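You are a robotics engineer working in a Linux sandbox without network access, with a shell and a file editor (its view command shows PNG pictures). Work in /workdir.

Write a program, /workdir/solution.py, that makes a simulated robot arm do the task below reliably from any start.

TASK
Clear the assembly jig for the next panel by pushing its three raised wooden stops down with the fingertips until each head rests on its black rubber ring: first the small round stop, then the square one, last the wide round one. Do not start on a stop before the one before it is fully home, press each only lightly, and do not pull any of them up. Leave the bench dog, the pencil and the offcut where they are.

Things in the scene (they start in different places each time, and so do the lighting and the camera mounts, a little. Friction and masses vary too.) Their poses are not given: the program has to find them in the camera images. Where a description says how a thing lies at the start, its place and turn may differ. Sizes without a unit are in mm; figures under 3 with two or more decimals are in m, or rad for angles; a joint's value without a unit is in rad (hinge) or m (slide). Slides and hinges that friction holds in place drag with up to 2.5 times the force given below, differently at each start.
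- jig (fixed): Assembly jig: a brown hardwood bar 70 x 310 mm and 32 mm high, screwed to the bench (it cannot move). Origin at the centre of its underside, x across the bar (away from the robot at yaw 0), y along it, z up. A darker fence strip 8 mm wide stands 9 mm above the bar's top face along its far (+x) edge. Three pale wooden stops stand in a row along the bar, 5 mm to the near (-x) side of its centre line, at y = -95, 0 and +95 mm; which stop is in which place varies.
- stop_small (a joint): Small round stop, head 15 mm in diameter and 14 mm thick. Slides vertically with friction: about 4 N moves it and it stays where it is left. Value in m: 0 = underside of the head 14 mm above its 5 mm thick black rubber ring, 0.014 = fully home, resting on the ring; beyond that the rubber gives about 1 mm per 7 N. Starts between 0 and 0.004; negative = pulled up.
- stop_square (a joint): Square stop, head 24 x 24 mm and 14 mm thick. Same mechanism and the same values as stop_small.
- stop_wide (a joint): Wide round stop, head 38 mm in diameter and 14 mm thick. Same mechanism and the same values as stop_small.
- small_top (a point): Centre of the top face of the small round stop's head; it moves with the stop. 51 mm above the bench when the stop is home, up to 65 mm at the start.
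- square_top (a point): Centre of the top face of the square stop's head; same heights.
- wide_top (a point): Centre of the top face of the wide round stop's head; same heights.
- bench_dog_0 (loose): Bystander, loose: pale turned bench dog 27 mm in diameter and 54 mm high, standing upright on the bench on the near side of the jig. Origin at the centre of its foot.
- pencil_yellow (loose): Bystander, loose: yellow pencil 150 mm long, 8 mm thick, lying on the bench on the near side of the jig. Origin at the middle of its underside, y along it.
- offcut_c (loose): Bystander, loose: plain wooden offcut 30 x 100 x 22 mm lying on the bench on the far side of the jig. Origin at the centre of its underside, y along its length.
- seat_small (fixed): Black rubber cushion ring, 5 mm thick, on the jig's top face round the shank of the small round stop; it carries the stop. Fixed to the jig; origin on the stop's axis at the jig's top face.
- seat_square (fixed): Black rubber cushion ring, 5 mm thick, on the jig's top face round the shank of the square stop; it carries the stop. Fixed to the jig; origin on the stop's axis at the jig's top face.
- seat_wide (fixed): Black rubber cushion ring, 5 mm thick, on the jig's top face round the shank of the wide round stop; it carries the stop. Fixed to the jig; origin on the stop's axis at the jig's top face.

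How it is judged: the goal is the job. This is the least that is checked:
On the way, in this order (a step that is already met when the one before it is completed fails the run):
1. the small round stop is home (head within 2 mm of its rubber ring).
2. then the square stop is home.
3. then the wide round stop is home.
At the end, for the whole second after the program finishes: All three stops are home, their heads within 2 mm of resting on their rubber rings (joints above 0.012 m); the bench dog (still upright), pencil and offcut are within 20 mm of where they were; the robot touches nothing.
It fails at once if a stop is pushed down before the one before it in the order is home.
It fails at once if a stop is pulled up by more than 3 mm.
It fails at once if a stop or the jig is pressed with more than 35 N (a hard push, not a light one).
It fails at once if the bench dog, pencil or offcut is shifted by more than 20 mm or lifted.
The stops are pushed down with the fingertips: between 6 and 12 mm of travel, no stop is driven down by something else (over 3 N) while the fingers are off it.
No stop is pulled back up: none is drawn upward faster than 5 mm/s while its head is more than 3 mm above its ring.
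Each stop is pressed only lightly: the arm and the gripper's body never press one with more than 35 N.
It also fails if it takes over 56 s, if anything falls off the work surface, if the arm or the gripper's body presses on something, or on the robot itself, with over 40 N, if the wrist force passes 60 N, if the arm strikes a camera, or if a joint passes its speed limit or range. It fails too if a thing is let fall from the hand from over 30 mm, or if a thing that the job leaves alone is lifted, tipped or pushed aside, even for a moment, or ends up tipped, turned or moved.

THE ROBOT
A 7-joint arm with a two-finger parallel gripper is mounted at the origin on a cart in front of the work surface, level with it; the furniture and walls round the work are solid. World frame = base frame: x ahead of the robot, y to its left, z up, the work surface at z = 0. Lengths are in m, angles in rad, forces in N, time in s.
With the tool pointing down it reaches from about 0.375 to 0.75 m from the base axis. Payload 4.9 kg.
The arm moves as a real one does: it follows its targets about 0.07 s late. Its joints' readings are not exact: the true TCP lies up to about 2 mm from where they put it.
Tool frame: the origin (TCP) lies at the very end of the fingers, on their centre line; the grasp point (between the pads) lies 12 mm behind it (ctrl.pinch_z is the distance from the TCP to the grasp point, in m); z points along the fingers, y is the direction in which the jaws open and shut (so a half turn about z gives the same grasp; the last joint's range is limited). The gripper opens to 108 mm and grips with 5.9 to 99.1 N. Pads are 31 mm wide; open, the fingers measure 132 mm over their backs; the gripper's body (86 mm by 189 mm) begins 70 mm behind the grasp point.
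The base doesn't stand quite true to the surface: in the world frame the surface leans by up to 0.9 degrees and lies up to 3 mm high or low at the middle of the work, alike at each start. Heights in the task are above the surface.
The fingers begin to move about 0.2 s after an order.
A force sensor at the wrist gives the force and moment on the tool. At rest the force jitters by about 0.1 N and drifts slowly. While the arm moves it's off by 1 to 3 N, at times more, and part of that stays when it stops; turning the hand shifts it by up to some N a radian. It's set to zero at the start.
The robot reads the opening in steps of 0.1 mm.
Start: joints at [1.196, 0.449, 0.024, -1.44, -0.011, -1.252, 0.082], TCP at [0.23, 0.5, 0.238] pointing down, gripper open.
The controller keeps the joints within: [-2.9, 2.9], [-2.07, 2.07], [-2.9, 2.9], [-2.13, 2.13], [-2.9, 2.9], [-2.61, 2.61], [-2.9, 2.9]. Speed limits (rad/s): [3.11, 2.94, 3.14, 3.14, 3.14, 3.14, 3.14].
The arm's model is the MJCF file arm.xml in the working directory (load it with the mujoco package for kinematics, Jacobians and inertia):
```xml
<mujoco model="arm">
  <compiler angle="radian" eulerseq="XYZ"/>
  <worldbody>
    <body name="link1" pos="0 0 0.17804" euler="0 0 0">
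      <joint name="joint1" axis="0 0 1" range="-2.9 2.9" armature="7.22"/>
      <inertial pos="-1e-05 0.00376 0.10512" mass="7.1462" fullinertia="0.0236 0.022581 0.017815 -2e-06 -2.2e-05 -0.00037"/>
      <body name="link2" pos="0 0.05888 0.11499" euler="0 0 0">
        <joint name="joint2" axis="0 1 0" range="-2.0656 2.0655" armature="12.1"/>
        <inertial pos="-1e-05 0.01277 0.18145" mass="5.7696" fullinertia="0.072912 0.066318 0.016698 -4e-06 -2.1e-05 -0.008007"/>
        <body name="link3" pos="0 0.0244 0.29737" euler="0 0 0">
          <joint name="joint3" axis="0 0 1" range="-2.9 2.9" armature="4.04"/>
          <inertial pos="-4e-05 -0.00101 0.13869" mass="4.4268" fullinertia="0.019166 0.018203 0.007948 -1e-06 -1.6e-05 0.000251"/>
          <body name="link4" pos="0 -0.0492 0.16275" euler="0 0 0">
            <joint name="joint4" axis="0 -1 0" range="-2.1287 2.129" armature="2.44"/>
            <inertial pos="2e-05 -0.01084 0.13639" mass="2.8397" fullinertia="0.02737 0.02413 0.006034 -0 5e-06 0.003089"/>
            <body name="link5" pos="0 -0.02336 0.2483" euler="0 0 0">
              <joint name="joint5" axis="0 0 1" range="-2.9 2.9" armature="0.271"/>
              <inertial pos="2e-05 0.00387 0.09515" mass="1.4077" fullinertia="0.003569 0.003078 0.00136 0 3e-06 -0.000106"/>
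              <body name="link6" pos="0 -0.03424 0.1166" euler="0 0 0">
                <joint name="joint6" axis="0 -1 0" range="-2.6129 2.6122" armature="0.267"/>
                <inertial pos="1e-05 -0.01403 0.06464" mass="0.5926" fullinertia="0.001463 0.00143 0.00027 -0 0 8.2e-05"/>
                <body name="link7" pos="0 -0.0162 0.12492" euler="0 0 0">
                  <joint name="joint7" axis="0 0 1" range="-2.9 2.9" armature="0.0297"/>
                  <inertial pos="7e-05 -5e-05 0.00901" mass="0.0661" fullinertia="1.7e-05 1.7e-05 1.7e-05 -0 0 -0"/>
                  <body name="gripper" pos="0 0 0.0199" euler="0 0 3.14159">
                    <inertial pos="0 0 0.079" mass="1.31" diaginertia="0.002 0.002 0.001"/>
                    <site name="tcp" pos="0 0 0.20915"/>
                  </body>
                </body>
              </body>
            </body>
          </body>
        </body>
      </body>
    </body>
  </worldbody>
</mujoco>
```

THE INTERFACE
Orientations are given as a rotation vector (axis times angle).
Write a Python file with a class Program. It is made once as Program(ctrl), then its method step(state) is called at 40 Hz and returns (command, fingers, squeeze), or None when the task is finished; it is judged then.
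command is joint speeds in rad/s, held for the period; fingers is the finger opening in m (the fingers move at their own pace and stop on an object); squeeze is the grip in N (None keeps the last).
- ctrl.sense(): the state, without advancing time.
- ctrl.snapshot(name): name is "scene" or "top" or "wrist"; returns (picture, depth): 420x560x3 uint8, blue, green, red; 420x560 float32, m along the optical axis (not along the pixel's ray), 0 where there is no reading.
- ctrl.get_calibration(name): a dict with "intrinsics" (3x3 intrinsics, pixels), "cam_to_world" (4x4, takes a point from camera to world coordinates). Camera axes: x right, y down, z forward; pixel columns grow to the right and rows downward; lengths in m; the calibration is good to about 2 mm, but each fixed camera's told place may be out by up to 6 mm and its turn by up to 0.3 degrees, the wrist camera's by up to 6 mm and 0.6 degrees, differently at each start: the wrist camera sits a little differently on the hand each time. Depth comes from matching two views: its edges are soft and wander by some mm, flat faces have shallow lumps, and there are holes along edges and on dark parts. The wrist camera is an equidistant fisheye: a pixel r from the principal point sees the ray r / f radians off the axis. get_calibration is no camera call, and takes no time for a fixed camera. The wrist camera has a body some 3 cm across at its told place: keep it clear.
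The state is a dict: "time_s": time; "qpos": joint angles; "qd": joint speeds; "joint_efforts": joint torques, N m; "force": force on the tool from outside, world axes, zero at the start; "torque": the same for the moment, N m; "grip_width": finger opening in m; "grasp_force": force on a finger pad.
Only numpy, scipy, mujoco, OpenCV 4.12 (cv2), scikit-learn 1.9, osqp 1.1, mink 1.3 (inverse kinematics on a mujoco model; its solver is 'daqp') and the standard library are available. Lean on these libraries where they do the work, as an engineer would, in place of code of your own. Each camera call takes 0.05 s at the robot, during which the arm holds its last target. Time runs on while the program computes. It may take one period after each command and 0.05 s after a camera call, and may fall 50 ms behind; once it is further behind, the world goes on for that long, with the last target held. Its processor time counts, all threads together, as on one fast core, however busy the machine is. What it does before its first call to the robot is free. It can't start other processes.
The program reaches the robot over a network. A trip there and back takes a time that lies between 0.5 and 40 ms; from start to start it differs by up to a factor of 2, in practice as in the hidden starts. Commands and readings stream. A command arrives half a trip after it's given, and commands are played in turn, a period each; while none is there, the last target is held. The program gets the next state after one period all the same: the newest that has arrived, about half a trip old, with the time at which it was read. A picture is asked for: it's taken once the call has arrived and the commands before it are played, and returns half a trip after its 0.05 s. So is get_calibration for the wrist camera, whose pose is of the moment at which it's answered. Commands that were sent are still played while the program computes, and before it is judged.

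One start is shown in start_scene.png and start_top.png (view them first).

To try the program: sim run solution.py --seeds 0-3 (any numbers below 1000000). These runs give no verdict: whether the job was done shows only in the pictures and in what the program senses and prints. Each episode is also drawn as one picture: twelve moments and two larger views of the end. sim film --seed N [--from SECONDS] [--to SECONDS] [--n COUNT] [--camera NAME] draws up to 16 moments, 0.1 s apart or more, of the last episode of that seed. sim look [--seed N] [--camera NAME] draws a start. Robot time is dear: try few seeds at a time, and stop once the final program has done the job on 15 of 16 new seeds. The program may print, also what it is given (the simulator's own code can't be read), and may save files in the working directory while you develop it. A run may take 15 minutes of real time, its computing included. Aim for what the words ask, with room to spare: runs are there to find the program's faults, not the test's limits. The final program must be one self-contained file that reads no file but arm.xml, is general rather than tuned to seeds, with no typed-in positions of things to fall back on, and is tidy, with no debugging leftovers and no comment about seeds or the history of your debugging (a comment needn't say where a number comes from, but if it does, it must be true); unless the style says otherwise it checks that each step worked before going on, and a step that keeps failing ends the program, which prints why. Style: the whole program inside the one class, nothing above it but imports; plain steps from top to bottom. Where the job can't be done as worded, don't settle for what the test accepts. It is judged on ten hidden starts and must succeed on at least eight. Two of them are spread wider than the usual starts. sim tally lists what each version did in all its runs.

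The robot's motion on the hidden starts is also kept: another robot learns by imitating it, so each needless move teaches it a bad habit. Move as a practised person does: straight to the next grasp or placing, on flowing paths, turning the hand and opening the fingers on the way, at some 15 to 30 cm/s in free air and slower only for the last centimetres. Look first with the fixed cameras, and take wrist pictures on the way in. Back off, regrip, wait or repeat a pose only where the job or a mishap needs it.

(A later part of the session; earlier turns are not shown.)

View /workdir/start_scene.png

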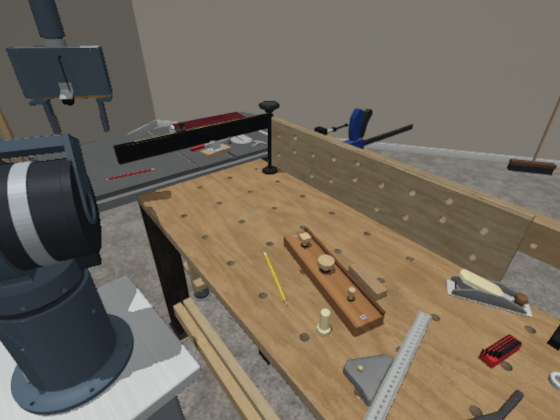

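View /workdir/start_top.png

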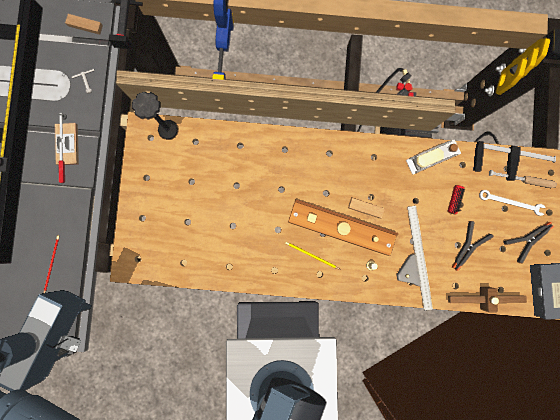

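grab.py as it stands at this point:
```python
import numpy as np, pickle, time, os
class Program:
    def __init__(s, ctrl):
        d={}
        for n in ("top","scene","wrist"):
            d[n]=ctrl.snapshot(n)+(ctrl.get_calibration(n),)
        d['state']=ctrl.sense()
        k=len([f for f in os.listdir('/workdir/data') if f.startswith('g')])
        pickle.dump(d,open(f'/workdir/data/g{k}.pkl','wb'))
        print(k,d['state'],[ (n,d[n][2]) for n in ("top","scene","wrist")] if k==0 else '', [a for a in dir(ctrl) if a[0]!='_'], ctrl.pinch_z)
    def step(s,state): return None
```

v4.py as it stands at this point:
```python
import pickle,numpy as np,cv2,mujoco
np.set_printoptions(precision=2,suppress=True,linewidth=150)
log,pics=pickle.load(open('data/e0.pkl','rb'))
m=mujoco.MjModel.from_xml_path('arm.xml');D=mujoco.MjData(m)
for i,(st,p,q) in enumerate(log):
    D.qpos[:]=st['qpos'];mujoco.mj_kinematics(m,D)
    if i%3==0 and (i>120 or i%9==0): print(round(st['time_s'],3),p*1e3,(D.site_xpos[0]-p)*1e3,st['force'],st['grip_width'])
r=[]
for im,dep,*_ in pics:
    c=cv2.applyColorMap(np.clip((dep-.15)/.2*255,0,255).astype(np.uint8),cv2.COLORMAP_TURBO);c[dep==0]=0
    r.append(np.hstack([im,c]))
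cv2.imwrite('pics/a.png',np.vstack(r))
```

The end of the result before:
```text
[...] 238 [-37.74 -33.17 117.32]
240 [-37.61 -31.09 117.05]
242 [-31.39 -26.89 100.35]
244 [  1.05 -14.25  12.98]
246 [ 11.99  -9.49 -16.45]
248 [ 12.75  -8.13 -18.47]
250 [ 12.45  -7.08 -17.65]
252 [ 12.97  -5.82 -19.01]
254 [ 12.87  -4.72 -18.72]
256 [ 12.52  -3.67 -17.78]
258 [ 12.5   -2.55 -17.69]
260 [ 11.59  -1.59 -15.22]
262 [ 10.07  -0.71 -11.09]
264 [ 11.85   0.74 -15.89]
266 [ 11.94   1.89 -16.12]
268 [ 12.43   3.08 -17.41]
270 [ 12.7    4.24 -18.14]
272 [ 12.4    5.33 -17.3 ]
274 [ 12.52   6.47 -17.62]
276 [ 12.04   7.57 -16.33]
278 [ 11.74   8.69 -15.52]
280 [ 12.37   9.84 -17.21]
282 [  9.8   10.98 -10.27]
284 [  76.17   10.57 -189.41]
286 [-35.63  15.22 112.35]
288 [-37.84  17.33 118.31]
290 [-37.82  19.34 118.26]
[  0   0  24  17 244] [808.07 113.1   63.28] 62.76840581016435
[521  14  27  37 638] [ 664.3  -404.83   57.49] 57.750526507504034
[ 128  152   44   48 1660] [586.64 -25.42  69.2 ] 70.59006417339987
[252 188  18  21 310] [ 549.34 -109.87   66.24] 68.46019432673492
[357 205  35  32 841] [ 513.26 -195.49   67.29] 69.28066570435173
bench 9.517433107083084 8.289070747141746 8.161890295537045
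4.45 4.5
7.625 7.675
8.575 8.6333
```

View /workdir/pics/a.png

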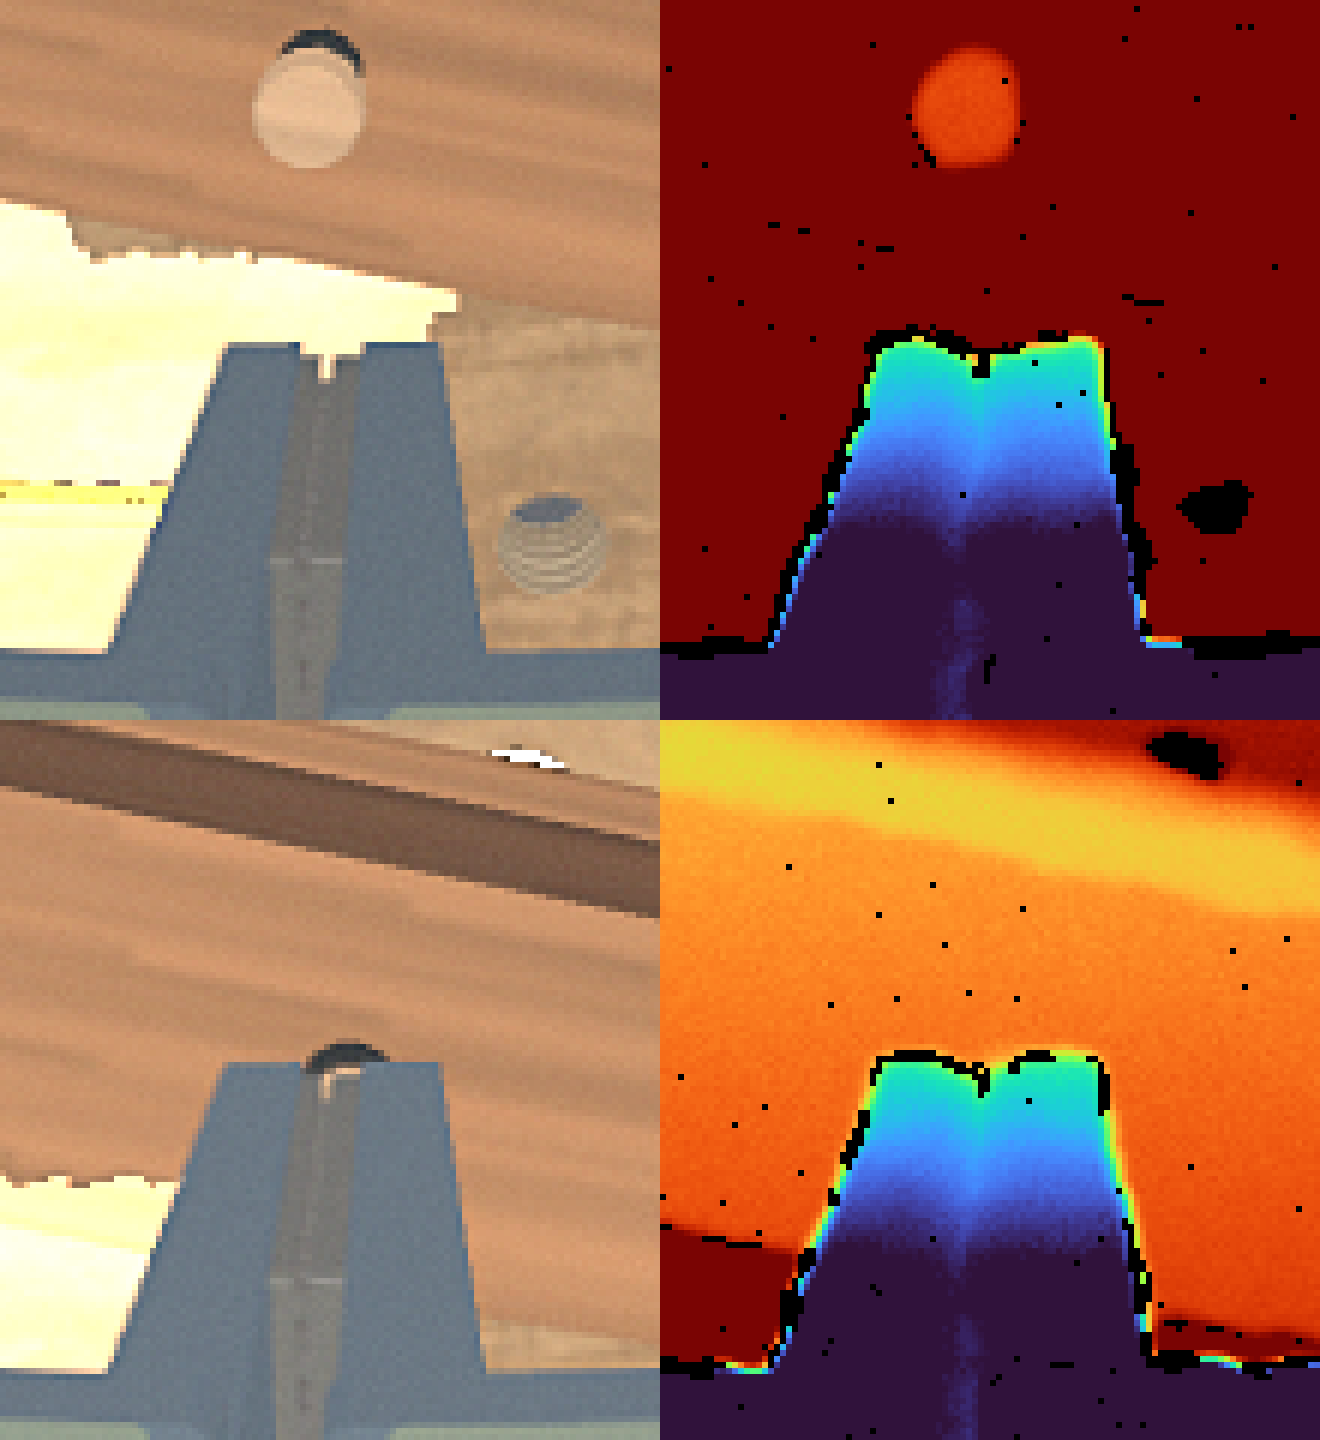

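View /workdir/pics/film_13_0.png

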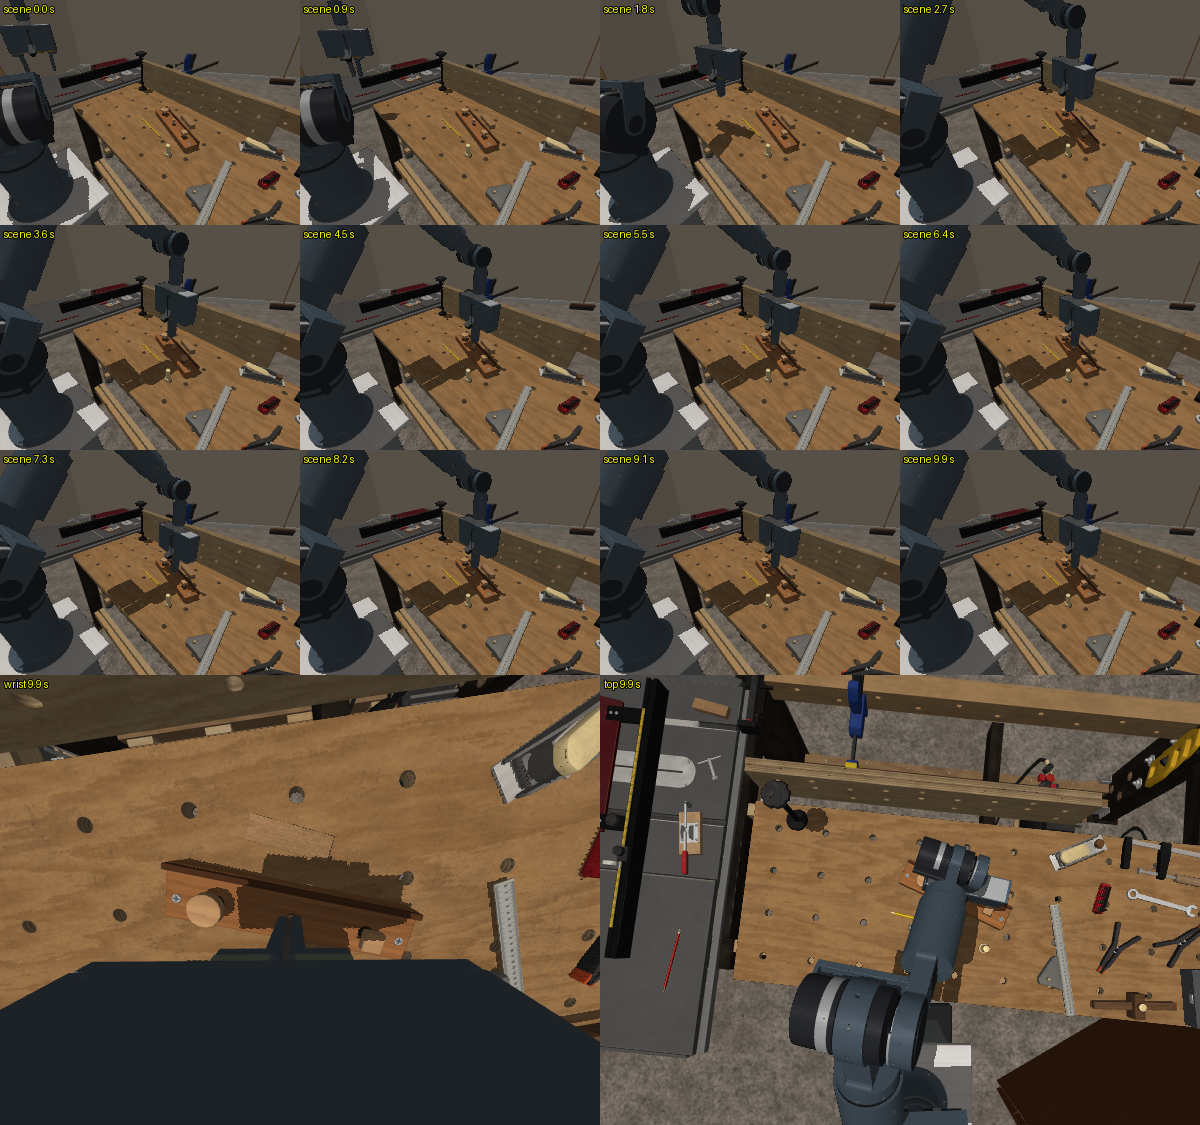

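```bash
cd /workdir; cat > solution.py <<'E'
import cv2
import mink
import mujoco
import numpy as np
from scipy.interpolate import BPoly, CubicHermiteSpline


class Program:
    """Pushes the jig's three stops home, in order, with the shut fingertips.

    The top camera finds the jig and tells the stops apart. A wrist picture on the way in places
    them relative to the fingertips. The wrist force tells when a head has reached its ring.
    Units are m, rad, N and s.
    """

    DT = 0.025
    UP = np.array([0.0, 0.0, 1.0])
    TRIES = 3

    # The jig. HEADS holds the area of each head's top face, in pressing order, smallest first.
    HEADS = {"small round": np.pi * 0.0075**2, "square": 0.024**2, "wide round": np.pi * 0.019**2}
    BAR_HALF_WIDTH, BAR_HALF_LENGTH, BAR_HEIGHT = 0.035, 0.155, 0.032
    PITCH = 0.095
    HOME_ABOVE_BAR = 0.019
    LEAST_TRAVEL, FULL_TRAVEL = 0.010, 0.014
    MOST_DRAG = 10.0

    # The hand. Its bulky parts are boxes: centre x, half x, half y, underside above the TCP.
    HAND_BOXES = ((0.0, 0.043, 0.095, 0.082), (0.076, 0.025, 0.030, 0.160))
    FINGER_HALF_WIDTH = 0.0155
    SQUEEZE = 20.0
    CLEARANCE = 0.03
    NEAREST_SWING = 0.45

    # Speeds and forces.
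    CRUISE, LOOK_SPEED, PRESS_SPEED, SEAT_SPEED = 0.28, 0.06, 0.025, 0.006
    ACCELERATION = 0.9
    TOUCH_FORCE, SEAT_FORCE, JAM_FORCE, CRASH_FORCE = 2.0, 3.0, 20.0, 30.0

    def __init__(self, ctrl):
        model = mujoco.MjModel.from_xml_path("arm.xml")
        self.target = mink.Configuration(model)
        self.reading = mink.Configuration(model)
        self.tool_task = mink.FrameTask("tcp", "site", position_cost=1.0, orientation_cost=0.1)
        self.elbow_task = mink.PostureTask(model, cost=[0, 0, 0.01, 0, 0, 0, 0])
        self.limits = [
            mink.ConfigurationLimit(model, min_distance_from_limits=0.03),
            mink.VelocityLimit(model, {model.joint(i).name: 2.0 for i in range(model.njnt)}),
        ]

        self.ctrl = ctrl
        self.state = ctrl.sense()
        self.target.update(self.state["qpos"])
        self.elbow_task.set_target(self.state["qpos"])
        tool = self.tool_pose(self.state["qpos"])
        self.tcp, self.yaw, self.speed = tool[:3, 3], np.arctan2(tool[1, 0], tool[0, 0]), 0.0

        wrist = ctrl.get_calibration("wrist")
        self.wrist_rays = self.pixel_rays(wrist["intrinsics"], fisheye=True)
        self.wrist_mount = np.linalg.inv(tool) @ wrist["cam_to_world"]

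        self.homes = {}  # centre of each head's top face when it is home
        self.along = None  # unit vector along the row of stops
        self.script = self.run()

    def step(self, state):
        self.state = state
        return next(self.script, None)

    # ---------------------------------------------------------------- the job

    def run(self):
        try:
            obstacles = self.survey()
            yaw = self.choose_yaw(obstacles)
            for number, name in enumerate(self.HEADS):
                yield from self.seat_stop(name, yaw, look_first=number == 0)
            print("All three stops are home.")
        except RuntimeError as reason:
            print(f"Stopped: {reason}.")
        if self.homes and self.tcp[2] < max(home[2] for home in self.homes.values()) + 0.03:
            yield from self.glide([self.tcp + 0.05 * self.UP], self.yaw, 0.0, guarded=False)

    def seat_stop(self, name, yaw, look_first):
        """Goes to one stop and presses it home. After a mishap it looks again and retries."""
        for attempt in range(self.TRIES):
            try:
                travel = self.LEAST_TRAVEL
                if look_first or attempt > 0:
                    yield from self.glide(self.way_to_look(name, yaw), yaw, self.LOOK_SPEED)
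                    travel = self.look(name)
                yield from self.glide(self.way_to_press(name), yaw, self.PRESS_SPEED)
                yield from self.press(name, travel)
                return
            except ValueError as mishap:
                print(f"Try {attempt + 1} at the {name} stop: {mishap}.")
        raise RuntimeError(f"the {name} stop could not be pressed home")

    def press(self, name, travel):
        """Pushes down, ever slower, until the force climbs above the stop's sliding drag."""
        home = self.homes[name][2]
        free, sliding, touch = [], [], None
        while True:
            z, force = self.tool_pose(self.state["qpos"])[2, 3], self.state["force"][2]
            if not free or z > home + self.FULL_TRAVEL + 0.003:
                free.append(force)
            push = force - np.median(free)
            if push < self.TOUCH_FORCE:
                sliding, touch = [], z
            else:
                sliding.append(push)

            drag = np.median(sliding) if len(sliding) > 12 else self.MOST_DRAG
            if push > drag + self.SEAT_FORCE and touch - z > travel - 0.0025 and z < home + 0.004:
                break
            if push > self.JAM_FORCE:
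                raise ValueError(f"blocked after {1000 * (touch - z):.1f} mm")
            if z < home - 0.006:
                raise ValueError("the ring was not felt")

            speed = np.clip(3.0 * (z - home - 0.001), self.SEAT_SPEED, self.PRESS_SPEED)
            self.speed = 0.0
            yield self.command(self.tcp - speed * self.DT * self.UP, self.yaw)

        print(f"The {name} stop is home after {1000 * (touch - z):.1f} mm, at {push:.1f} N.")
        self.shift_homes((z - home) * self.UP)

    # ---------------------------------------------------------------- seeing

    def survey(self):
        """Finds the stops with the top camera. Returns the points of tall things round them."""
        camera = self.ctrl.get_calibration("top")
        rays = self.pixel_rays(camera["intrinsics"], fisheye=False)
        for attempt in range(self.TRIES):
            picture, depth = self.ctrl.snapshot("top")
            points = self.transform(camera["cam_to_world"], rays * depth[..., None])
            ahead = (depth > 0) & (points[..., 0] > self.tcp[0] + 0.13)
            bench = self.fit_bench(points[ahead])
            heights = np.where(depth > 0, points[..., 2] - points[..., :2] @ bench[:2] - bench[2], 0)
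            try:
                centre, across, along = self.find_bar(heights, camera, bench)
                self.find_heads(picture, camera, bench, centre, across, along)
                return points[ahead & (heights > 0.09) & (heights < 0.5)][::3]
            except ValueError as mishap:
                print(f"Top picture {attempt + 1}: {mishap}.")
        raise RuntimeError("the stops were not found")

    @staticmethod
    def fit_bench(points):
        """The bench's plane z = a x + b y + c, as (a, b, c)."""
        points = points[(np.hypot(*points[:, :2].T) < 0.8) & (abs(points[:, 2]) < 0.03)][::5]
        terms = np.c_[points[:, :2], np.ones(len(points))]
        inliers = np.ones(len(points), bool)
        for tolerance in (0.012, 0.007, 0.005, 0.005):
            plane = np.linalg.lstsq(terms[inliers], points[inliers, 2], rcond=None)[0]
            inliers = abs(terms @ plane - points[:, 2]) < tolerance
        return plane

    def find_bar(self, heights, camera, bench):
        """Matches the bar's outline, at every turn, to the parts of the scene of its height."""
        cell = 0.005
        grid = np.stack(np.mgrid[0.25:0.9:cell, -0.6:0.6:cell], axis=-1)
        plan = self.plan_view(heights, camera, bench, grid, self.BAR_HEIGHT)
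        bar_high = np.exp(-(((plan - self.BAR_HEIGHT - 0.004) / 0.016) ** 2))
        window = cell * np.stack(np.mgrid[-36:37, -36:37], axis=-1)
        best = (-1.0,)
        for turn in np.radians(np.arange(-90, 90, 3)):
            across, along = self.axes(turn)
            outside = np.maximum(abs(window @ across) - self.BAR_HALF_WIDTH,
                                 abs(window @ along) - self.BAR_HALF_LENGTH)
            bar, rim = outside < 0, (outside >= 0) & (outside < 0.017)
            scores = cv2.filter2D(bar_high, -1, np.float32(bar / bar.sum() - rim / rim.sum()))
            if scores.max() > best[0]:
                best = (scores.max(), grid.reshape(-1, 2)[scores.argmax()], across, along)
        if best[0] < 0.4:
            raise ValueError("nothing has the jig's shape")
        return best[1:]

    def find_heads(self, picture, camera, bench, centre, across, along):
        """Finds the three pale heads on the bar and names them by their size."""
        cell = 0.001
        x, y = np.mgrid[-0.028:0.028:cell, -0.123:0.123:cell]
        grid = centre + x[..., None] * across + y[..., None] * along
        home_height = self.BAR_HEIGHT + self.HOME_ABOVE_BAR
        plan = self.plan_view(picture, camera, bench, grid, home_height + self.LEAST_TRAVEL) + 1
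        paleness = (plan[..., 0] + plan[..., 1]) / plan[..., 2]  # a ratio, so shadows cancel
        paleness = np.uint8(np.clip(128 * paleness, 0, 255))
        pale = cv2.threshold(paleness, 0, 1, cv2.THRESH_OTSU)[1]
        pale = cv2.morphologyEx(pale, cv2.MORPH_OPEN, np.ones((7, 7), np.uint8))
        count, labels = cv2.connectedComponents(pale)
        blobs = [grid[labels == label] for label in range(1, count)]

        heads = []
        for place in (-1, 0, 1):
            site = centre + place * self.PITCH * along
            near = [blob for blob in blobs if np.linalg.norm(blob.mean(0) - site) < 0.02]
            if not near:
                raise ValueError("a head is missing from the row")
            heads.append(max(near, key=len))

        middle = np.mean([head.mean(0) for head in heads], axis=0)
        row = heads[2].mean(0) - heads[0].mean(0)
        self.along = row / np.linalg.norm(row)
        for name, index in zip(self.HEADS, np.argsort([len(head) for head in heads])):
            self.check_size(name, len(heads[index]) * cell**2)
            xy = middle + (index - 1) * self.PITCH * self.along
            self.homes[name] = np.r_[xy, xy @ bench[:2] + bench[2] + home_height]

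    def look(self, name):
        """Corrects the stops' places from a wrist picture. Returns the travel this one has left."""
        if self.state["grip_width"] > 0.004:
            raise RuntimeError("the fingers did not shut")
        picture, depth = self.ctrl.snapshot("wrist")
        state = self.ctrl.sense()
        points = self.transform(self.wrist_mount, self.wrist_rays * depth[..., None])
        error = self.mount_error(picture, points, depth > 0)
        points = points[(depth > 0) & (points[..., 2] > 0.02)] - error
        points = self.transform(self.tool_pose(state["qpos"]), points)

        offsets = points[:, :2] - self.homes[name][:2]
        near = np.hypot(*offsets.T) < 0.055
        points, offsets = points[near], offsets[near]
        lengthwise = offsets @ self.along
        in_row = np.sum(offsets**2, axis=1) - lengthwise**2 < 0.015**2
        bar = points[in_row & (abs(lengthwise) > 0.035), 2]
        if len(bar) < 100:
            raise ValueError("the bar is hidden from the wrist camera")
        home = np.median(bar) + self.HOME_ABOVE_BAR

        head = points[(np.hypot(*offsets.T) < 0.035) & (points[:, 2] > home - 0.004)]
        if len(head) < 50:
            raise ValueError("the head is hidden from the wrist camera")
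        top = np.percentile(head[:, 2], 70)
        face = head[abs(head[:, 2] - top) < 0.003, :2]
        self.check_size(name, cv2.contourArea(cv2.convexHull(np.float32(face))))
        self.shift_homes(np.r_[face.mean(0), home] - self.homes[name])
        return top - home

    def mount_error(self, picture, points, valid):
        """How far the wrist camera sees the fingertips from where they are, in the tool frame."""
        x, y, z = np.moveaxis(points, -1, 0)
        fingers = valid & (abs(x) < 0.03) & (abs(y) < 0.03) & (z > -0.045) & (z < -0.02)
        if fingers.sum() < 100:
            raise ValueError("the fingers are not in the wrist picture")
        face = np.median(x[fingers])
        middle = np.percentile(y[fingers], [5, 95]).mean()

        # Depth is soft at edges, so the tip comes from the fingers' grey outline against the wood.
        origin = self.wrist_mount[:3, 3]
        rows, columns = np.nonzero(fingers)
        region = np.s_[rows.min() - 30:rows.max(), columns.min():columns.max()]
        grey = picture[region][..., 0] > 0.9 * picture[region][..., 2]
        grey = cv2.morphologyEx(np.uint8(grey), cv2.MORPH_OPEN, np.ones((3, 3), np.uint8))
        labels = cv2.connectedComponents(grey)[1]
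        outline = np.isin(labels, labels[-1][labels[-1] > 0])
        rays = self.wrist_rays[region][outline] @ self.wrist_mount[:3, :3].T
        tip = np.percentile(origin[2] + rays[:, 2] * (face - origin[0]) / rays[:, 0], 99)
        return np.array([face - self.FINGER_HALF_WIDTH, middle, tip])

    def check_size(self, name, area):
        if not 0.5 < area / self.HEADS[name] < 1.9:
            raise ValueError(f"{1e6 * area:.0f} square mm is the wrong size for the {name} head")

    def shift_homes(self, shift):
        for home in self.homes.values():
            home += shift

    @staticmethod
    def pixel_rays(intrinsics, fisheye):
        """Each pixel's ray in the camera frame, scaled to unit depth."""
        rows, columns = np.mgrid[:420, :560]
        xy = (np.stack([columns, rows], axis=-1) - intrinsics[:2, 2]) / intrinsics[0, 0]
        if fisheye:
            angle = np.linalg.norm(xy, axis=-1, keepdims=True) + 1e-9
            xy *= np.tan(angle) / angle
        return np.float32(np.dstack([xy, np.ones(rows.shape)]))

    def plan_view(self, image, camera, bench, grid, height):
        """Samples a fixed camera's image at a grid of places this high above the bench."""
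        world = np.dstack([grid, grid @ bench[:2] + bench[2] + height])
        seen = self.transform(np.linalg.inv(camera["cam_to_world"]), world) @ camera["intrinsics"].T
        pixels = np.float32(seen[..., :2] / seen[..., 2:])
        return cv2.remap(np.float32(image), pixels, None, cv2.INTER_LINEAR)

    # ---------------------------------------------------------------- planning

    def choose_yaw(self, obstacles):
        """The hand's turn nearest to facing away from the base that clears the tall things."""
        homes = np.array(list(self.homes.values()))
        facing = np.arctan2(homes[:, 1].mean(), homes[:, 0].mean())
        gaps = {}
        for turn in sorted(np.radians(np.arange(-90, 91, 5)), key=abs):
            yaw = facing + turn
            way_in = self.curve(self.way_to_look(next(iter(self.HEADS)), yaw))
            poses = [(way_in(u), self.yaw + u * (yaw - self.yaw)) for u in np.linspace(0, 1, 15)]
            poses += [(home, yaw) for home in homes]
            gaps[yaw] = min(self.gap(tcp, angle, obstacles) for tcp, angle in poses)
            if gaps[yaw] > self.CLEARANCE:
                break
        if max(gaps.values()) <= 0:
            raise RuntimeError("there is no room for the hand above the stops")
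        return max(gaps, key=gaps.get)

    def gap(self, tcp, yaw, obstacles):
        """The least distance from the gripper's body or the wrist camera to an obstacle."""
        x, y = self.axes(yaw) @ (obstacles - tcp)[:, :2].T
        z = obstacles[:, 2] - tcp[2]
        outside = [[abs(x - centre) - half_x, abs(y) - half_y, underside - z]
                   for centre, half_x, half_y, underside in self.HAND_BOXES]
        return np.linalg.norm(np.maximum(outside, 0), axis=1).min(initial=1.0)

    def way_to_look(self, name, yaw):
        """Control points to a place just short of the stop, from which the fingers don't hide it."""
        home = self.homes[name]
        forward, left = self.axes(yaw)
        side = np.copysign(1.0, (self.tcp - home)[:2] @ left)
        goal = home + np.r_[0.035 * side * left - 0.02 * forward, 0.065]
        if np.linalg.norm(goal - self.tcp) < 0.25:
            return [np.r_[self.tcp[:2], goal[2]], goal]
        middle = (self.tcp + goal) / 2
        radius = np.hypot(*middle[:2])
        middle[:2] *= 1 + 2 * max(self.NEAREST_SWING - radius, 0) / radius
        lead_in = (goal - home) * [1.5, 1.5, 0.5]
        return [middle, goal + lead_in, goal]

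    def way_to_press(self, name):
        """Control points that end going straight down, just above the raised head."""
        home = self.homes[name]
        goal = home + (self.FULL_TRAVEL + 0.005) * self.UP
        if self.tcp[2] > home[2] + 0.04:
            return [self.tcp + (home - self.tcp) * [0.5, 0.5, 0.17], goal + 0.02 * self.UP, goal]
        arch = home[2] + 0.045
        return [np.r_[self.tcp[:2], arch], np.r_[home[:2], arch], goal]

    def curve(self, way):
        """The Bezier curve from the present target along these control points."""
        return BPoly(np.array([self.tcp, *way])[:, None], [0, 1])

    # ---------------------------------------------------------------- moving

    def glide(self, way, yaw, end_speed, guarded=True):
        """Follows a curve as fast as its bends and ends allow, turning the hand on the way."""
        curve, start_yaw = self.curve(way), self.yaw
        u = np.linspace(0, 1, 200)
        pieces = np.linalg.norm(np.diff(curve(u), axis=0), axis=1) + 1e-9
        length = np.r_[0, np.cumsum(pieces)]
        tangent = np.linalg.norm(curve(u, 1), axis=1) + 1e-9
        bend = np.linalg.norm(np.cross(curve(u, 1), curve(u, 2)), axis=1) / tangent**3
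        squared = np.clip(self.ACCELERATION / (bend + 1e-9), self.PRESS_SPEED**2, self.CRUISE**2)
        squared[[0, -1]] = self.speed**2, end_speed**2
        speeds = np.sqrt(np.min(squared + 2 * self.ACCELERATION * abs(length[:, None] - length), 1))
        times = np.r_[0, np.cumsum(2 * pieces / (speeds[1:] + speeds[:-1]))]
        ticks = np.linspace(0, times[-1], int(times[-1] / self.DT) + 2)[1:]

        for done in CubicHermiteSpline(times, length, speeds)(ticks):
            if guarded and np.linalg.norm(self.state["force"]) > self.CRASH_FORCE:
                self.speed = 0.0
                raise RuntimeError("the hand ran into something")
            place = np.interp(done, length, u)
            yield self.command(curve(place), start_yaw + place * (yaw - start_yaw))
        self.speed = end_speed

    def command(self, tcp, yaw):
        """The order that brings the tool, pointing down and shut, to this pose in one period."""
        self.tcp, self.yaw = tcp, yaw
        down = mink.SO3.from_rpy_radians(np.pi, 0.0, yaw)
        self.tool_task.set_target(mink.SE3.from_rotation_and_translation(down, tcp))
        speeds = mink.solve_ik(self.target, [self.tool_task, self.elbow_task], self.DT, "daqp",
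                               damping=1e-6, limits=self.limits)
        self.target.integrate_inplace(speeds, self.DT)
        return speeds, 0.0, self.SQUEEZE

    def tool_pose(self, qpos):
        self.reading.update(qpos)
        return self.reading.get_transform_frame_to_world("tcp", "site").as_matrix()

    @staticmethod
    def axes(yaw):
        return np.array([[np.cos(yaw), np.sin(yaw)], [-np.sin(yaw), np.cos(yaw)]])

    @staticmethod
    def transform(pose, points):
        return points @ pose[:3, :3].T + pose[:3, 3]
E
cat > offline.py <<'E'
import pickle,numpy as np,time,glob,sys
from solution import Program
np.set_printoptions(precision=1,suppress=True,linewidth=170)
class C:
    def __init__(s,d): s.d=d
    def sense(s): return s.d['state']
    def snapshot(s,n): return s.d[n][:2]
    def get_calibration(s,n): return s.d[n][2]
if __name__=='__main__':
  for k in range(12):
    p=Program(C(pickle.load(open(f'data/g{k}.pkl','rb'))))
    A=[];cs=p.check_size;p.check_size=lambda n,a:(A.append(a/p.HEADS[n]),cs(n,a))
    t=time.process_time();ob=p.survey();y=p.choose_yaw(ob)
    print(k,*[h*1e3 for h in p.homes.values()],np.round(A,2).tolist(),len(ob),round(np.degrees(y)),round(min(p.gap(h,y,ob) for h in p.homes.values()),3),round(time.process_time()-t,2))
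  log,pics=pickle.load(open('data/e0.pkl','rb'))
  p=Program(C(pickle.load(open(f'data/g0.pkl','rb'))));p.survey()
  p.ctrl.d['wrist']=pics[0][:3];p.ctrl.d['state']=p.state=pics[0][4]
  me=p.mount_error;p.mount_error=lambda *a:(print(me(*a)*1e3),me(*a))[1]
  t=time.process_time();print(p.look('small round'),time.process_time()-t,*[h*1e3 for h in p.homes.values()])
E
python offline.py
```

```text
0 [ 553.4 -109.1   60.9] [ 513.4 -195.3   60.3] [593.4 -23.   61.6] [0.81, 0.86, 0.92] 2414 -11 0.12 0.12
1 [554.3 -78.5  56.9] [583.3  12.   57.6] [ 525.3 -169.    56.1] [0.69, 0.88, 0.95] 2419 -8 0.132 0.12
2 [ 642.6 -100.4   58.7] [617.1  87.9  59.3] [629.8  -6.2  59. ] [0.95, 0.92, 0.92] 2460 -1 0.065 0.12
3 [435.8  46.7  47.2] [430.7 -48.1  47.5] [ 425.5 -143.    47.8] [0.85, 0.95, 0.93] 2425 -6 0.268 0.12
4 [499.4   6.8  46.1] [518.5 195.8  46.4] [509.  101.3  46.2] [0.7, 0.89, 0.9] 2526 11 0.143 0.12
5 [486.6  22.8  47.1] [488.7 -72.2  47.1] [484.5 117.8  47.2] [0.85, 0.94, 0.9] 2365 3 0.213 0.12
6 [526.5 -39.6  54.9] [497.8  50.9  54.3] [ 555.2 -130.2   55.5] [0.74, 0.84, 0.93] 2438 -4 0.145 0.12
7 [672.8  85.   55.2] [625.2   2.8  54.1] [577.5 -79.4  53. ] [0.92, 0.93, 0.93] 2453 0 0.055 0.12
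8 [572.6 189.2  54.3] [575.5 284.2  54.5] [569.7  94.3  54.1] [0.81, 0.89, 0.92] 2473 18 0.062 0.13
9 [ 485.8 -168.3   51.9] [542.6 -92.2  53.1] [ 429.  -244.5   50.7] [0.92, 0.85, 0.93] 2376 -19 0.154 0.12
10 [ 468.1 -251.9   48.5] [ 498.2 -161.7   49.1] [528.2 -71.6  49.7] [0.8, 0.89, 0.91] 2345 -18 0.174 0.12
11 [661.  -17.5  56.8] [ 523.3 -148.5   54.6] [592.1 -83.   55.7] [0.8, 0.89, 0.95] 2504 -8 0.054 0.12
[-3.4  0.9 -5.6]
0.011371294117072314 0.0203471030000002 [ 553.3 -109.9   52.6] [ 513.3 -196.    52. ] [593.4 -23.7  53.3]
```

```bash
cd /workdir; python - <<'E'
s=open('solution.py').read()
def R(a,b):
    global s
    assert s.count(a)==1,a
    s=s.replace(a,b)
R("self.yaw, 0.0, guarded=False)","self.yaw, 0.0)")
R("end_speed, guarded=True)","end_speed)")
R("""            if guarded and np.linalg.norm(self.state["force"]) > self.CRASH_FORCE:
                self.speed = 0.0
                raise RuntimeError("the hand ran into something")
            place = np.interp(done, length, u)
            yield self.command(curve(place), start_yaw + place * (yaw - start_yaw))
""","""            place = np.interp(done, length, u)
            tcp = curve(place)
            if tcp[2] < self.tcp[2] and np.linalg.norm(self.state["force"]) > self.CRASH_FORCE:
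                self.speed = 0.0
                raise RuntimeError("the hand ran into something")
            yield self.command(tcp, start_yaw + place * (yaw - start_yaw))
""")
R("""            self.speed = 0.0
            yield self.command(self.tcp - speed""","""            yield self.command(self.tcp - speed""")
R("""        free, sliding, touch = [], [], None
""","""        free, sliding, touch = [], [], None
        self.speed = 0.0  # the next glide starts from rest, however the press ends
""")
R("""        side = np.copysign(1.0, (self.tcp - home)[:2] @ left)
        goal = home + np.r_[0.035 * side * left - 0.02 * forward, 0.065]
        if np.linalg.norm(goal - self.tcp) < 0.25:
""","""        retry = np.linalg.norm(home - self.tcp) < 0.1
        side = np.copysign(1.0, (self.tcp - home)[:2] @ left) * (-1 if retry else 1)
        goal = home + np.r_[0.035 * side * left - 0.02 * forward, 0.065]
        if retry:
""")
open('solution.py','w').write(s)
E
cat > devtail.py <<'E'

import pickle, os
Base=Program
class Program(Base):
    def __init__(s,ctrl):
        s.log=[];s.pics=[];s.pressed={}
        class C:
            def sense(_): return ctrl.sense()
            def get_calibration(_,n): return ctrl.get_calibration(n)
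            def snapshot(_,n):
                r=ctrl.snapshot(n);s.pics.append((n,r,s.state,ctrl.sense(),ctrl.get_calibration(n) if n=='top' else None));return r
        super().__init__(C())
    def step(s,st):
        r=super().step(st)
        s.log.append((st,s.tcp.copy(),s.tool_pose(st['qpos'])))
        if r is None:
            k=len([f for f in os.listdir('/workdir/data') if f.startswith('r')])
            pickle.dump((s.log,s.pics,s.wrist_mount,s.wrist_rays),open(f'/workdir/data/r{k}.pkl','wb'));print('saved',k)
        return r
    def mount_error(s,*a):
        s.err=super().mount_error(*a);print('mount',(s.err*1e3).round(1));return s.err
    def look(s,name):
        h=s.homes[name].copy();t=super().look(name);print('look shift',((s.homes[name]-h)*1e3).round(1),'travel',round(t*1e3,1),'v',(1e3*(s.log[-1][2]-s.log[-2][2])[:3,3]/.025).round());return t
    def press(s,name,travel):
        h=s.homes[name].copy();n=len(s.log)
        yield from super().press(name,travel)
        s.pressed[name]=s.tool_pose(s.state['qpos'])[:3,3];print('   home err',round((s.homes[name]-h)[2]*1e3,1),'t',s.state['time_s'])
    def run(s):
        yield from super().run()
        print('end',s.state['time_s'])
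        mid=np.mean(list(s.homes.values()),0);yaw=np.arctan2(-s.along[0],s.along[1]);f=s.axes(yaw)[0]
        yield from s.glide([mid+np.r_[-.03*f,.09]],yaw,0.)
        for _ in range(12): yield s.command(s.tcp,s.yaw)
        im,dep=s.ctrl.snapshot('wrist')
        P=s.transform(s.wrist_mount,s.wrist_rays*dep[...,None]);P=P[(dep>0)&(P[...,2]>.02)]-s.err
        P=s.transform(s.tool_pose(s.state['qpos']),P)
        for n,h in s.homes.items():
            o=P[:,:2]-h[:2];r=np.hypot(*o.T);l=o@s.along
            bar=np.median(P[(r<.05)&(abs(l)>.03)&(r**2-l**2<.015**2),2]);hd=P[(r<.03)&(P[:,2]>bar+.015)]
            top=np.percentile(hd[:,2],70);c=hd[abs(hd[:,2]-top)<.003].mean(0)
            print('CHECK',n,'above home',round((top-bar-.019)*1e3,1),'pressed-centre',((s.pressed.get(n,h)-c)*1e3).round(1))
E
cat solution.py devtail.py > dev.py; sim run dev.py --seeds 0-2
```

```text
seed 0: ran (11.59 s, 0.12 s of it while the program computed)
  peaks (forces smoothed over 0.04 s; joint_speed as a share of its limit): {'wrist_N': 14.38, 'joint_speed': 0.2}
  printed:
    mount [-3.5  1.2 -5.5]
    look shift [  2.5  -3.2 -10.2] travel 11.3 v [  44. -131.  -63.]
    The small round stop is home after 12.6 mm, at 14.9 N.
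       home err 2.6 t 4.2917
    The square stop is home after 13.4 mm, at 13.6 N.
       home err 0.1 t 6.3917
    The wide round stop is home after 13.1 mm, at 11.3 N.
       home err 0.2 t 8.7667
    All three stops are home.
    end 9.2417
    CHECK small round above home -0.5 pressed-centre [ 2.1 -2.8  1.3]
    CHECK square above home -0.1 pressed-centre [-1.4 -2.6  1.1]
    CHECK wide round above home -0.1 pressed-centre [ 6.1 -2.3  0.7]
    saved 0
seed 1: ran (11.57 s, 0.12 s of it while the program computed)
  peaks (forces smoothed over 0.04 s; joint_speed as a share of its limit): {'wrist_N': 15.29, 'joint_speed': 0.19}
  printed:
    mount [-3.3 -4.5 -2.9]
    look shift [ 10.  -10.   -7.2] travel 13.1 v [  67. -122.  -63.]
    The small round stop is home after 13.5 mm, at 15.6 N.
       home err 3.2 t 4.3917
    The square stop is home after 13.2 mm, at 14.7 N.
       home err -0.4 t 6.8917
    The wide round stop is home after 11.4 mm, at 11.7 N.
       home err 0.4 t 8.9417
    All three stops are home.
    end 9.4167
    CHECK small round above home 0.0 pressed-centre [ 0.5 -4.9  1.2]
    CHECK square above home -0.2 pressed-centre [ 5.2 -2.6  2.4]
    CHECK wide round above home 0.3 pressed-centre [ 2.9 -2.4  1.6]
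    saved 1
seed 2: ran (11.37 s, 0.12 s of it while the program computed)
  peaks (forces smoothed over 0.04 s; joint_speed as a share of its limit): {'wrist_N': 17.48, 'joint_speed': 0.28}
  printed:
    mount [-5.2  0.2 -1.1]
    look shift [-0.1 -6.2 -7. ] travel 10.9 v [  51. -128.  -64.]
    The small round stop is home after 12.1 mm, at 17.2 N.
       home err 3.5 t 4.0667
    The square stop is home after 13.2 mm, at 11.0 N.
       home err 0.0 t 6.1917
    The wide round stop is home after 13.6 mm, at 12.4 N.
       home err 0.4 t 8.5417
    All three stops are home.
    end 9.0167
    CHECK small round above home 0.2 pressed-centre [ 3.  -3.8  2.3]
    CHECK square above home 0.0 pressed-centre [ 4.6 -3.5  3.5]
    CHECK wide round above home 0.1 pressed-centre [-0.1 -3.2  1.2]
    saved 2
seed 0 drawn, picture: /workdir/pics/film_16_0.png
seed 1 drawn, picture: /workdir/pics/film_16_1.png
seed 2 drawn, picture: /workdir/pics/film_16_2.png
3 run
```

```bash
cd /workdir; python -c "import matplotlib" ; cat > plot.py <<'E'
import pickle,numpy as np,sys,cv2
np.set_printoptions(precision=1,suppress=True,linewidth=170)
def panel(t,ys,lo,hi,name,W=1500,H=220):
    im=np.full((H,W,3),255,'u1');T=11
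    for s in range(T): cv2.line(im,(int(s/T*W),0),(int(s/T*W),H),(225,225,225))
    y0=int(H-(0-lo)/(hi-lo)*H);cv2.line(im,(0,y0),(W,y0),(180,180,180))
    for y,c in zip(ys,[(0,0,255),(0,160,0),(255,0,0)]):
        cv2.polylines(im,[np.int32(np.c_[t/T*W,H-(y-lo)/(hi-lo)*H])],0,c,1,16)
    cv2.putText(im,f'{name} [{lo},{hi}]',(5,15),0,.5,(0,0,0));cv2.line(im,(0,H-1),(W,H-1),0);return im
out=[]
for k in sys.argv[1:]:
    log,pics,_,_=pickle.load(open(f'data/r{k}.pkl','rb'))
    t=np.array([l[0]['time_s'] for l in log]);c=np.array([l[1] for l in log])*1e3;p=np.array([l[2][:3,3] for l in log])*1e3;F=np.array([l[0]['force'] for l in log])
    v=np.r_[0,np.linalg.norm(np.diff(p,axis=0),axis=1)/np.diff(t).clip(1e-3)]
    out+=[panel(t,[v],0,350,'speed'),panel(t,[c[:,2],p[:,2]],40,130,'z'),panel(t,(p-c).T,-8,8,'track'),panel(t,F.T,-8,20,'F')]
    for n,r,a,b,_ in pics: print(n,a['time_s'],b['time_s'])
cv2.imwrite('pics/a.png',np.vstack(out))
E
python plot.py 0 2
```

View /workdir/pics/a.png

```text
top 0.0 0.05
wrist 2.7917 2.8417
wrist 10.2417 10.2917
top 0.0 0.05
wrist 2.6917 2.7417
wrist 10.0167 10.0667
Traceback (most recent call last):
  File "<string>", line 1, in <module>
    import matplotlib
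ModuleNotFoundError: No module named 'matplotlib'
```

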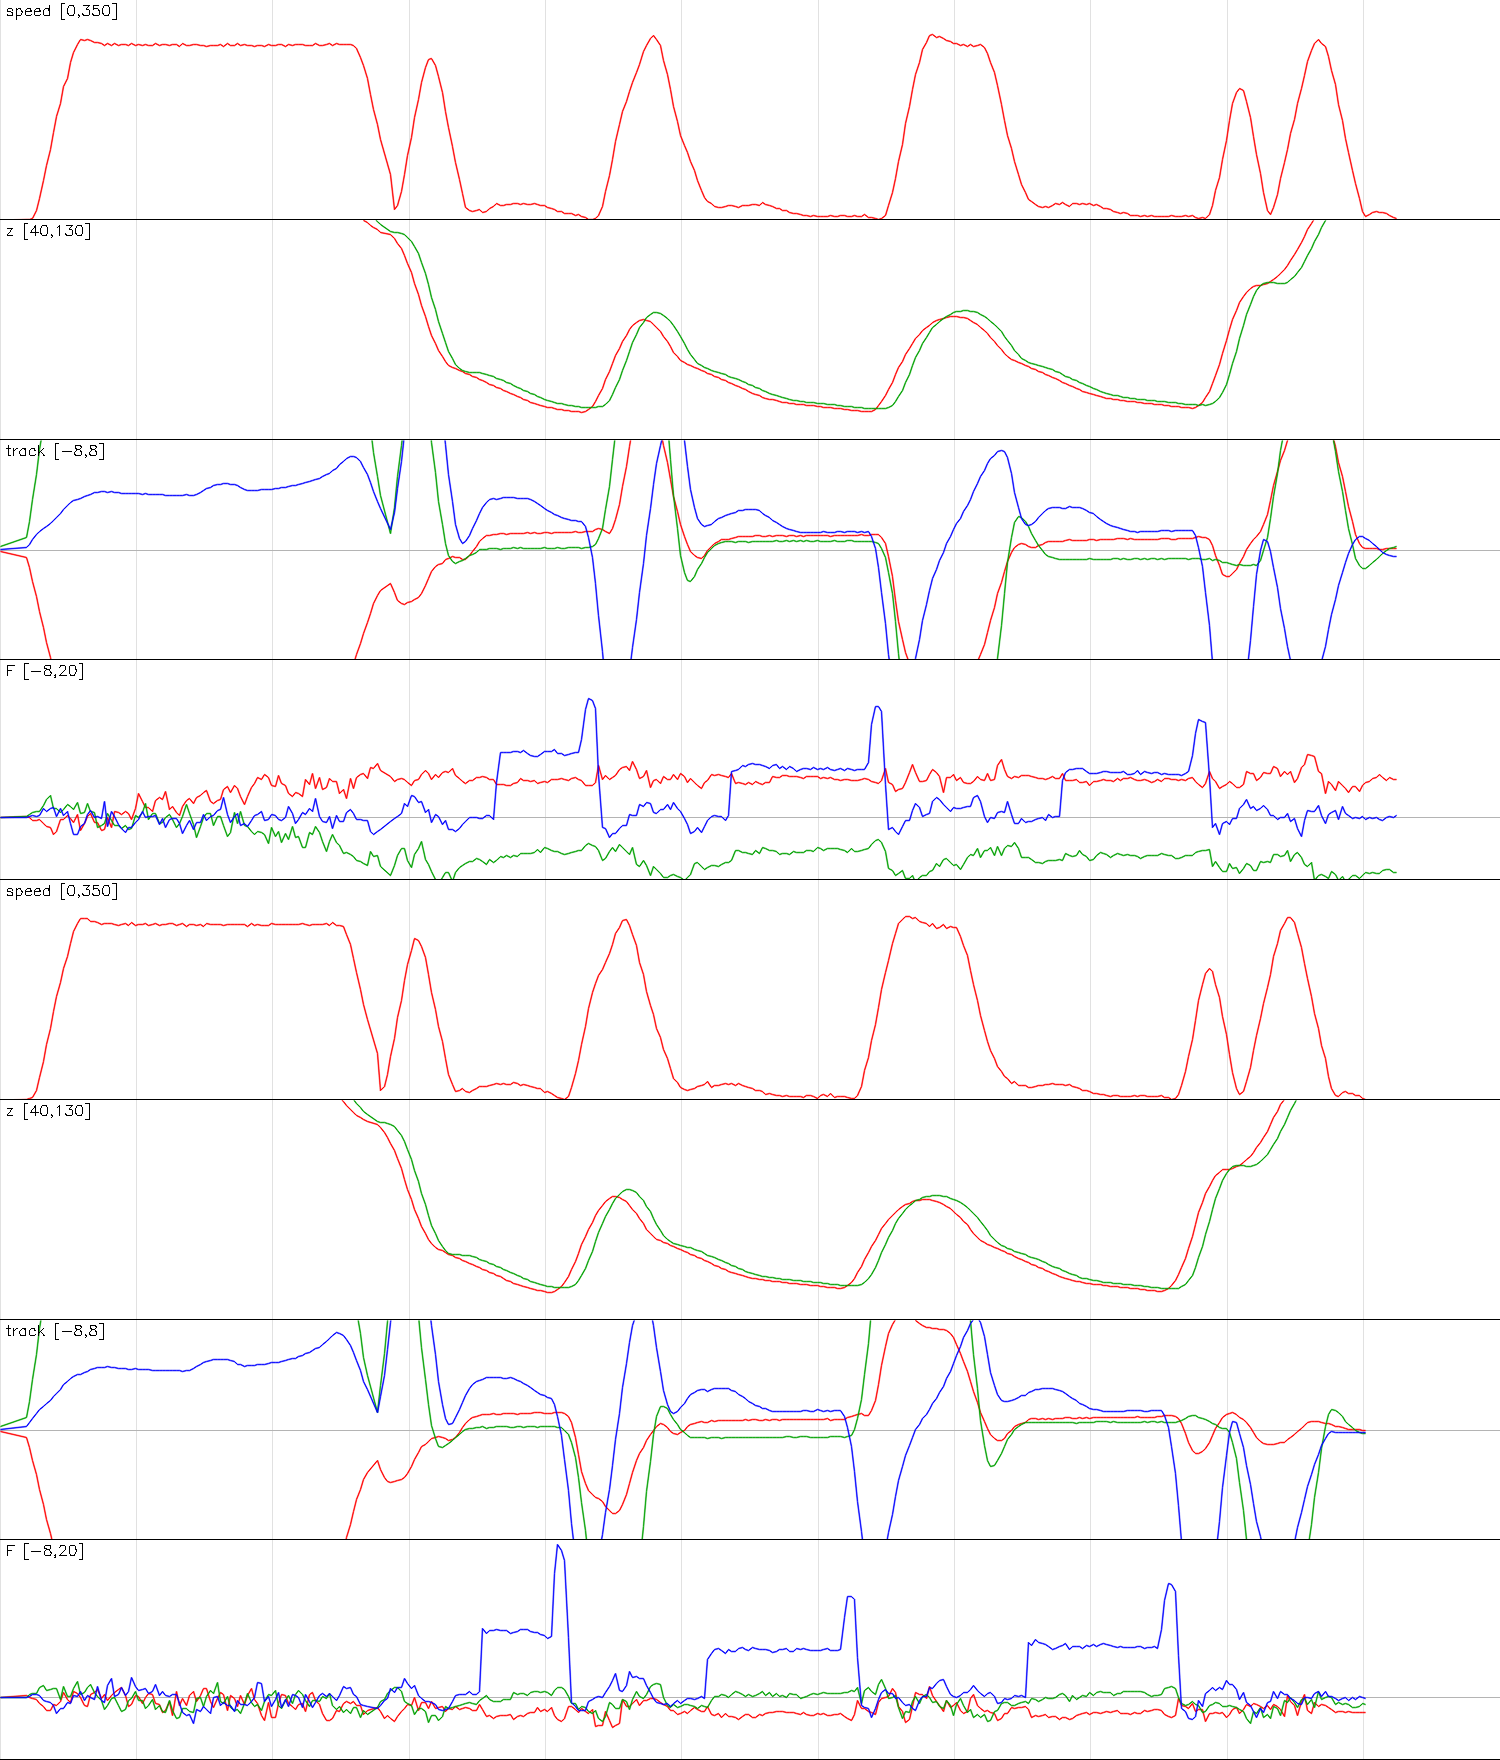

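```bash
cd /workdir; cat > timing.py <<'E'
import pickle,numpy as np,sys,cv2
from offline import *
p=Program(C(pickle.load(open('data/g0.pkl','rb'))))
out=[]
for k in sys.argv[1:]:
    log,pics,p.wrist_mount,p.wrist_rays=pickle.load(open(f'data/r{k}.pkl','rb'))
    K=pickle.load(open('data/g0.pkl','rb'))['wrist'][2]['intrinsics']
    f=1/(np.arctan(np.hypot(*p.wrist_rays[210,400,:2]))-np.arctan(np.hypot(*p.wrist_rays[210,399,:2])))
    r2=np.hypot(p.wrist_rays[...,0],p.wrist_rays[...,1]);v,u=np.unravel_index(r2.argmin(),r2.shape);c0=np.array([u,v])-p.wrist_rays[v,u,:2]*f
    low=min(log,key=lambda l:l[1][2] if l[0]['time_s']<5 else 9)[1]
    def ortho(pic,T):
        im,dep=pic[1];P=p.transform(p.wrist_mount,p.wrist_rays*dep[...,None]);e=p.mount_error(im,P,dep>0)
        W=p.transform(T,P[dep>0]-e);m=(np.hypot(*(W[:,:2]-low[:2]).T)<.12)&(abs(W[:,2]-low[2]+.051)<.008);z=np.median(W[m,2])
        X,Y=np.mgrid[-.05:.16:.0005,-.15:.15:.0005];G=np.dstack([X+low[0],Y+low[1],X*0+z])
        Cc=p.transform(np.linalg.inv(p.wrist_mount),p.transform(np.linalg.inv(T),G)+e);rr=np.hypot(Cc[...,0],Cc[...,1]);a=np.arctan2(rr,Cc[...,2])
        uv=np.float32(Cc[...,:2]*(a/rr*f)[...,None]+c0)
        return cv2.remap(im,uv,None,1),z
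    A,B=p.tool_pose(pics[1][2]['qpos']),p.tool_pose(pics[1][3]['qpos'])
    i1,z1=ortho(pics[1],B);i2,z2=ortho(pics[2],p.tool_pose(pics[2][3]['qpos']))
    S=cv2.SIFT_create(contrastThreshold=.01);k1,d1=S.detectAndCompute(i1,None);k2,d2=S.detectAndCompute(i2,None)
    M=[a for a,b in cv2.BFMatcher().knnMatch(d1,d2,k=2) if a.distance<.7*b.distance]
    D=np.array([np.subtract(k1[m.queryIdx].pt,k2[m.trainIdx].pt)[::-1]*.5 for m in M]);D=D[np.hypot(*D.T)<12]
    print(k,'dt',round(pics[1][3]['time_s']-pics[1][2]['time_s'],3),'a->b',(B-A)[:3,3]*1e3,'moving-static',np.median(D,0),round((z1-z2)*1e3,1),len(D))
E
python timing.py 0 1 2
```

```text
0 dt 0.05 a->b [ 1.1 -3.7 -2.1] moving-static [-0.3 -7.3] -1.2 475
1 dt 0.05 a->b [ 1.8 -3.5 -2.2] moving-static [-0.  -4.6] -1.6 405
2 dt 0.05 a->b [ 1.3 -3.7 -2.1] moving-static [ 1.3 -7.3] -1.1 481
```

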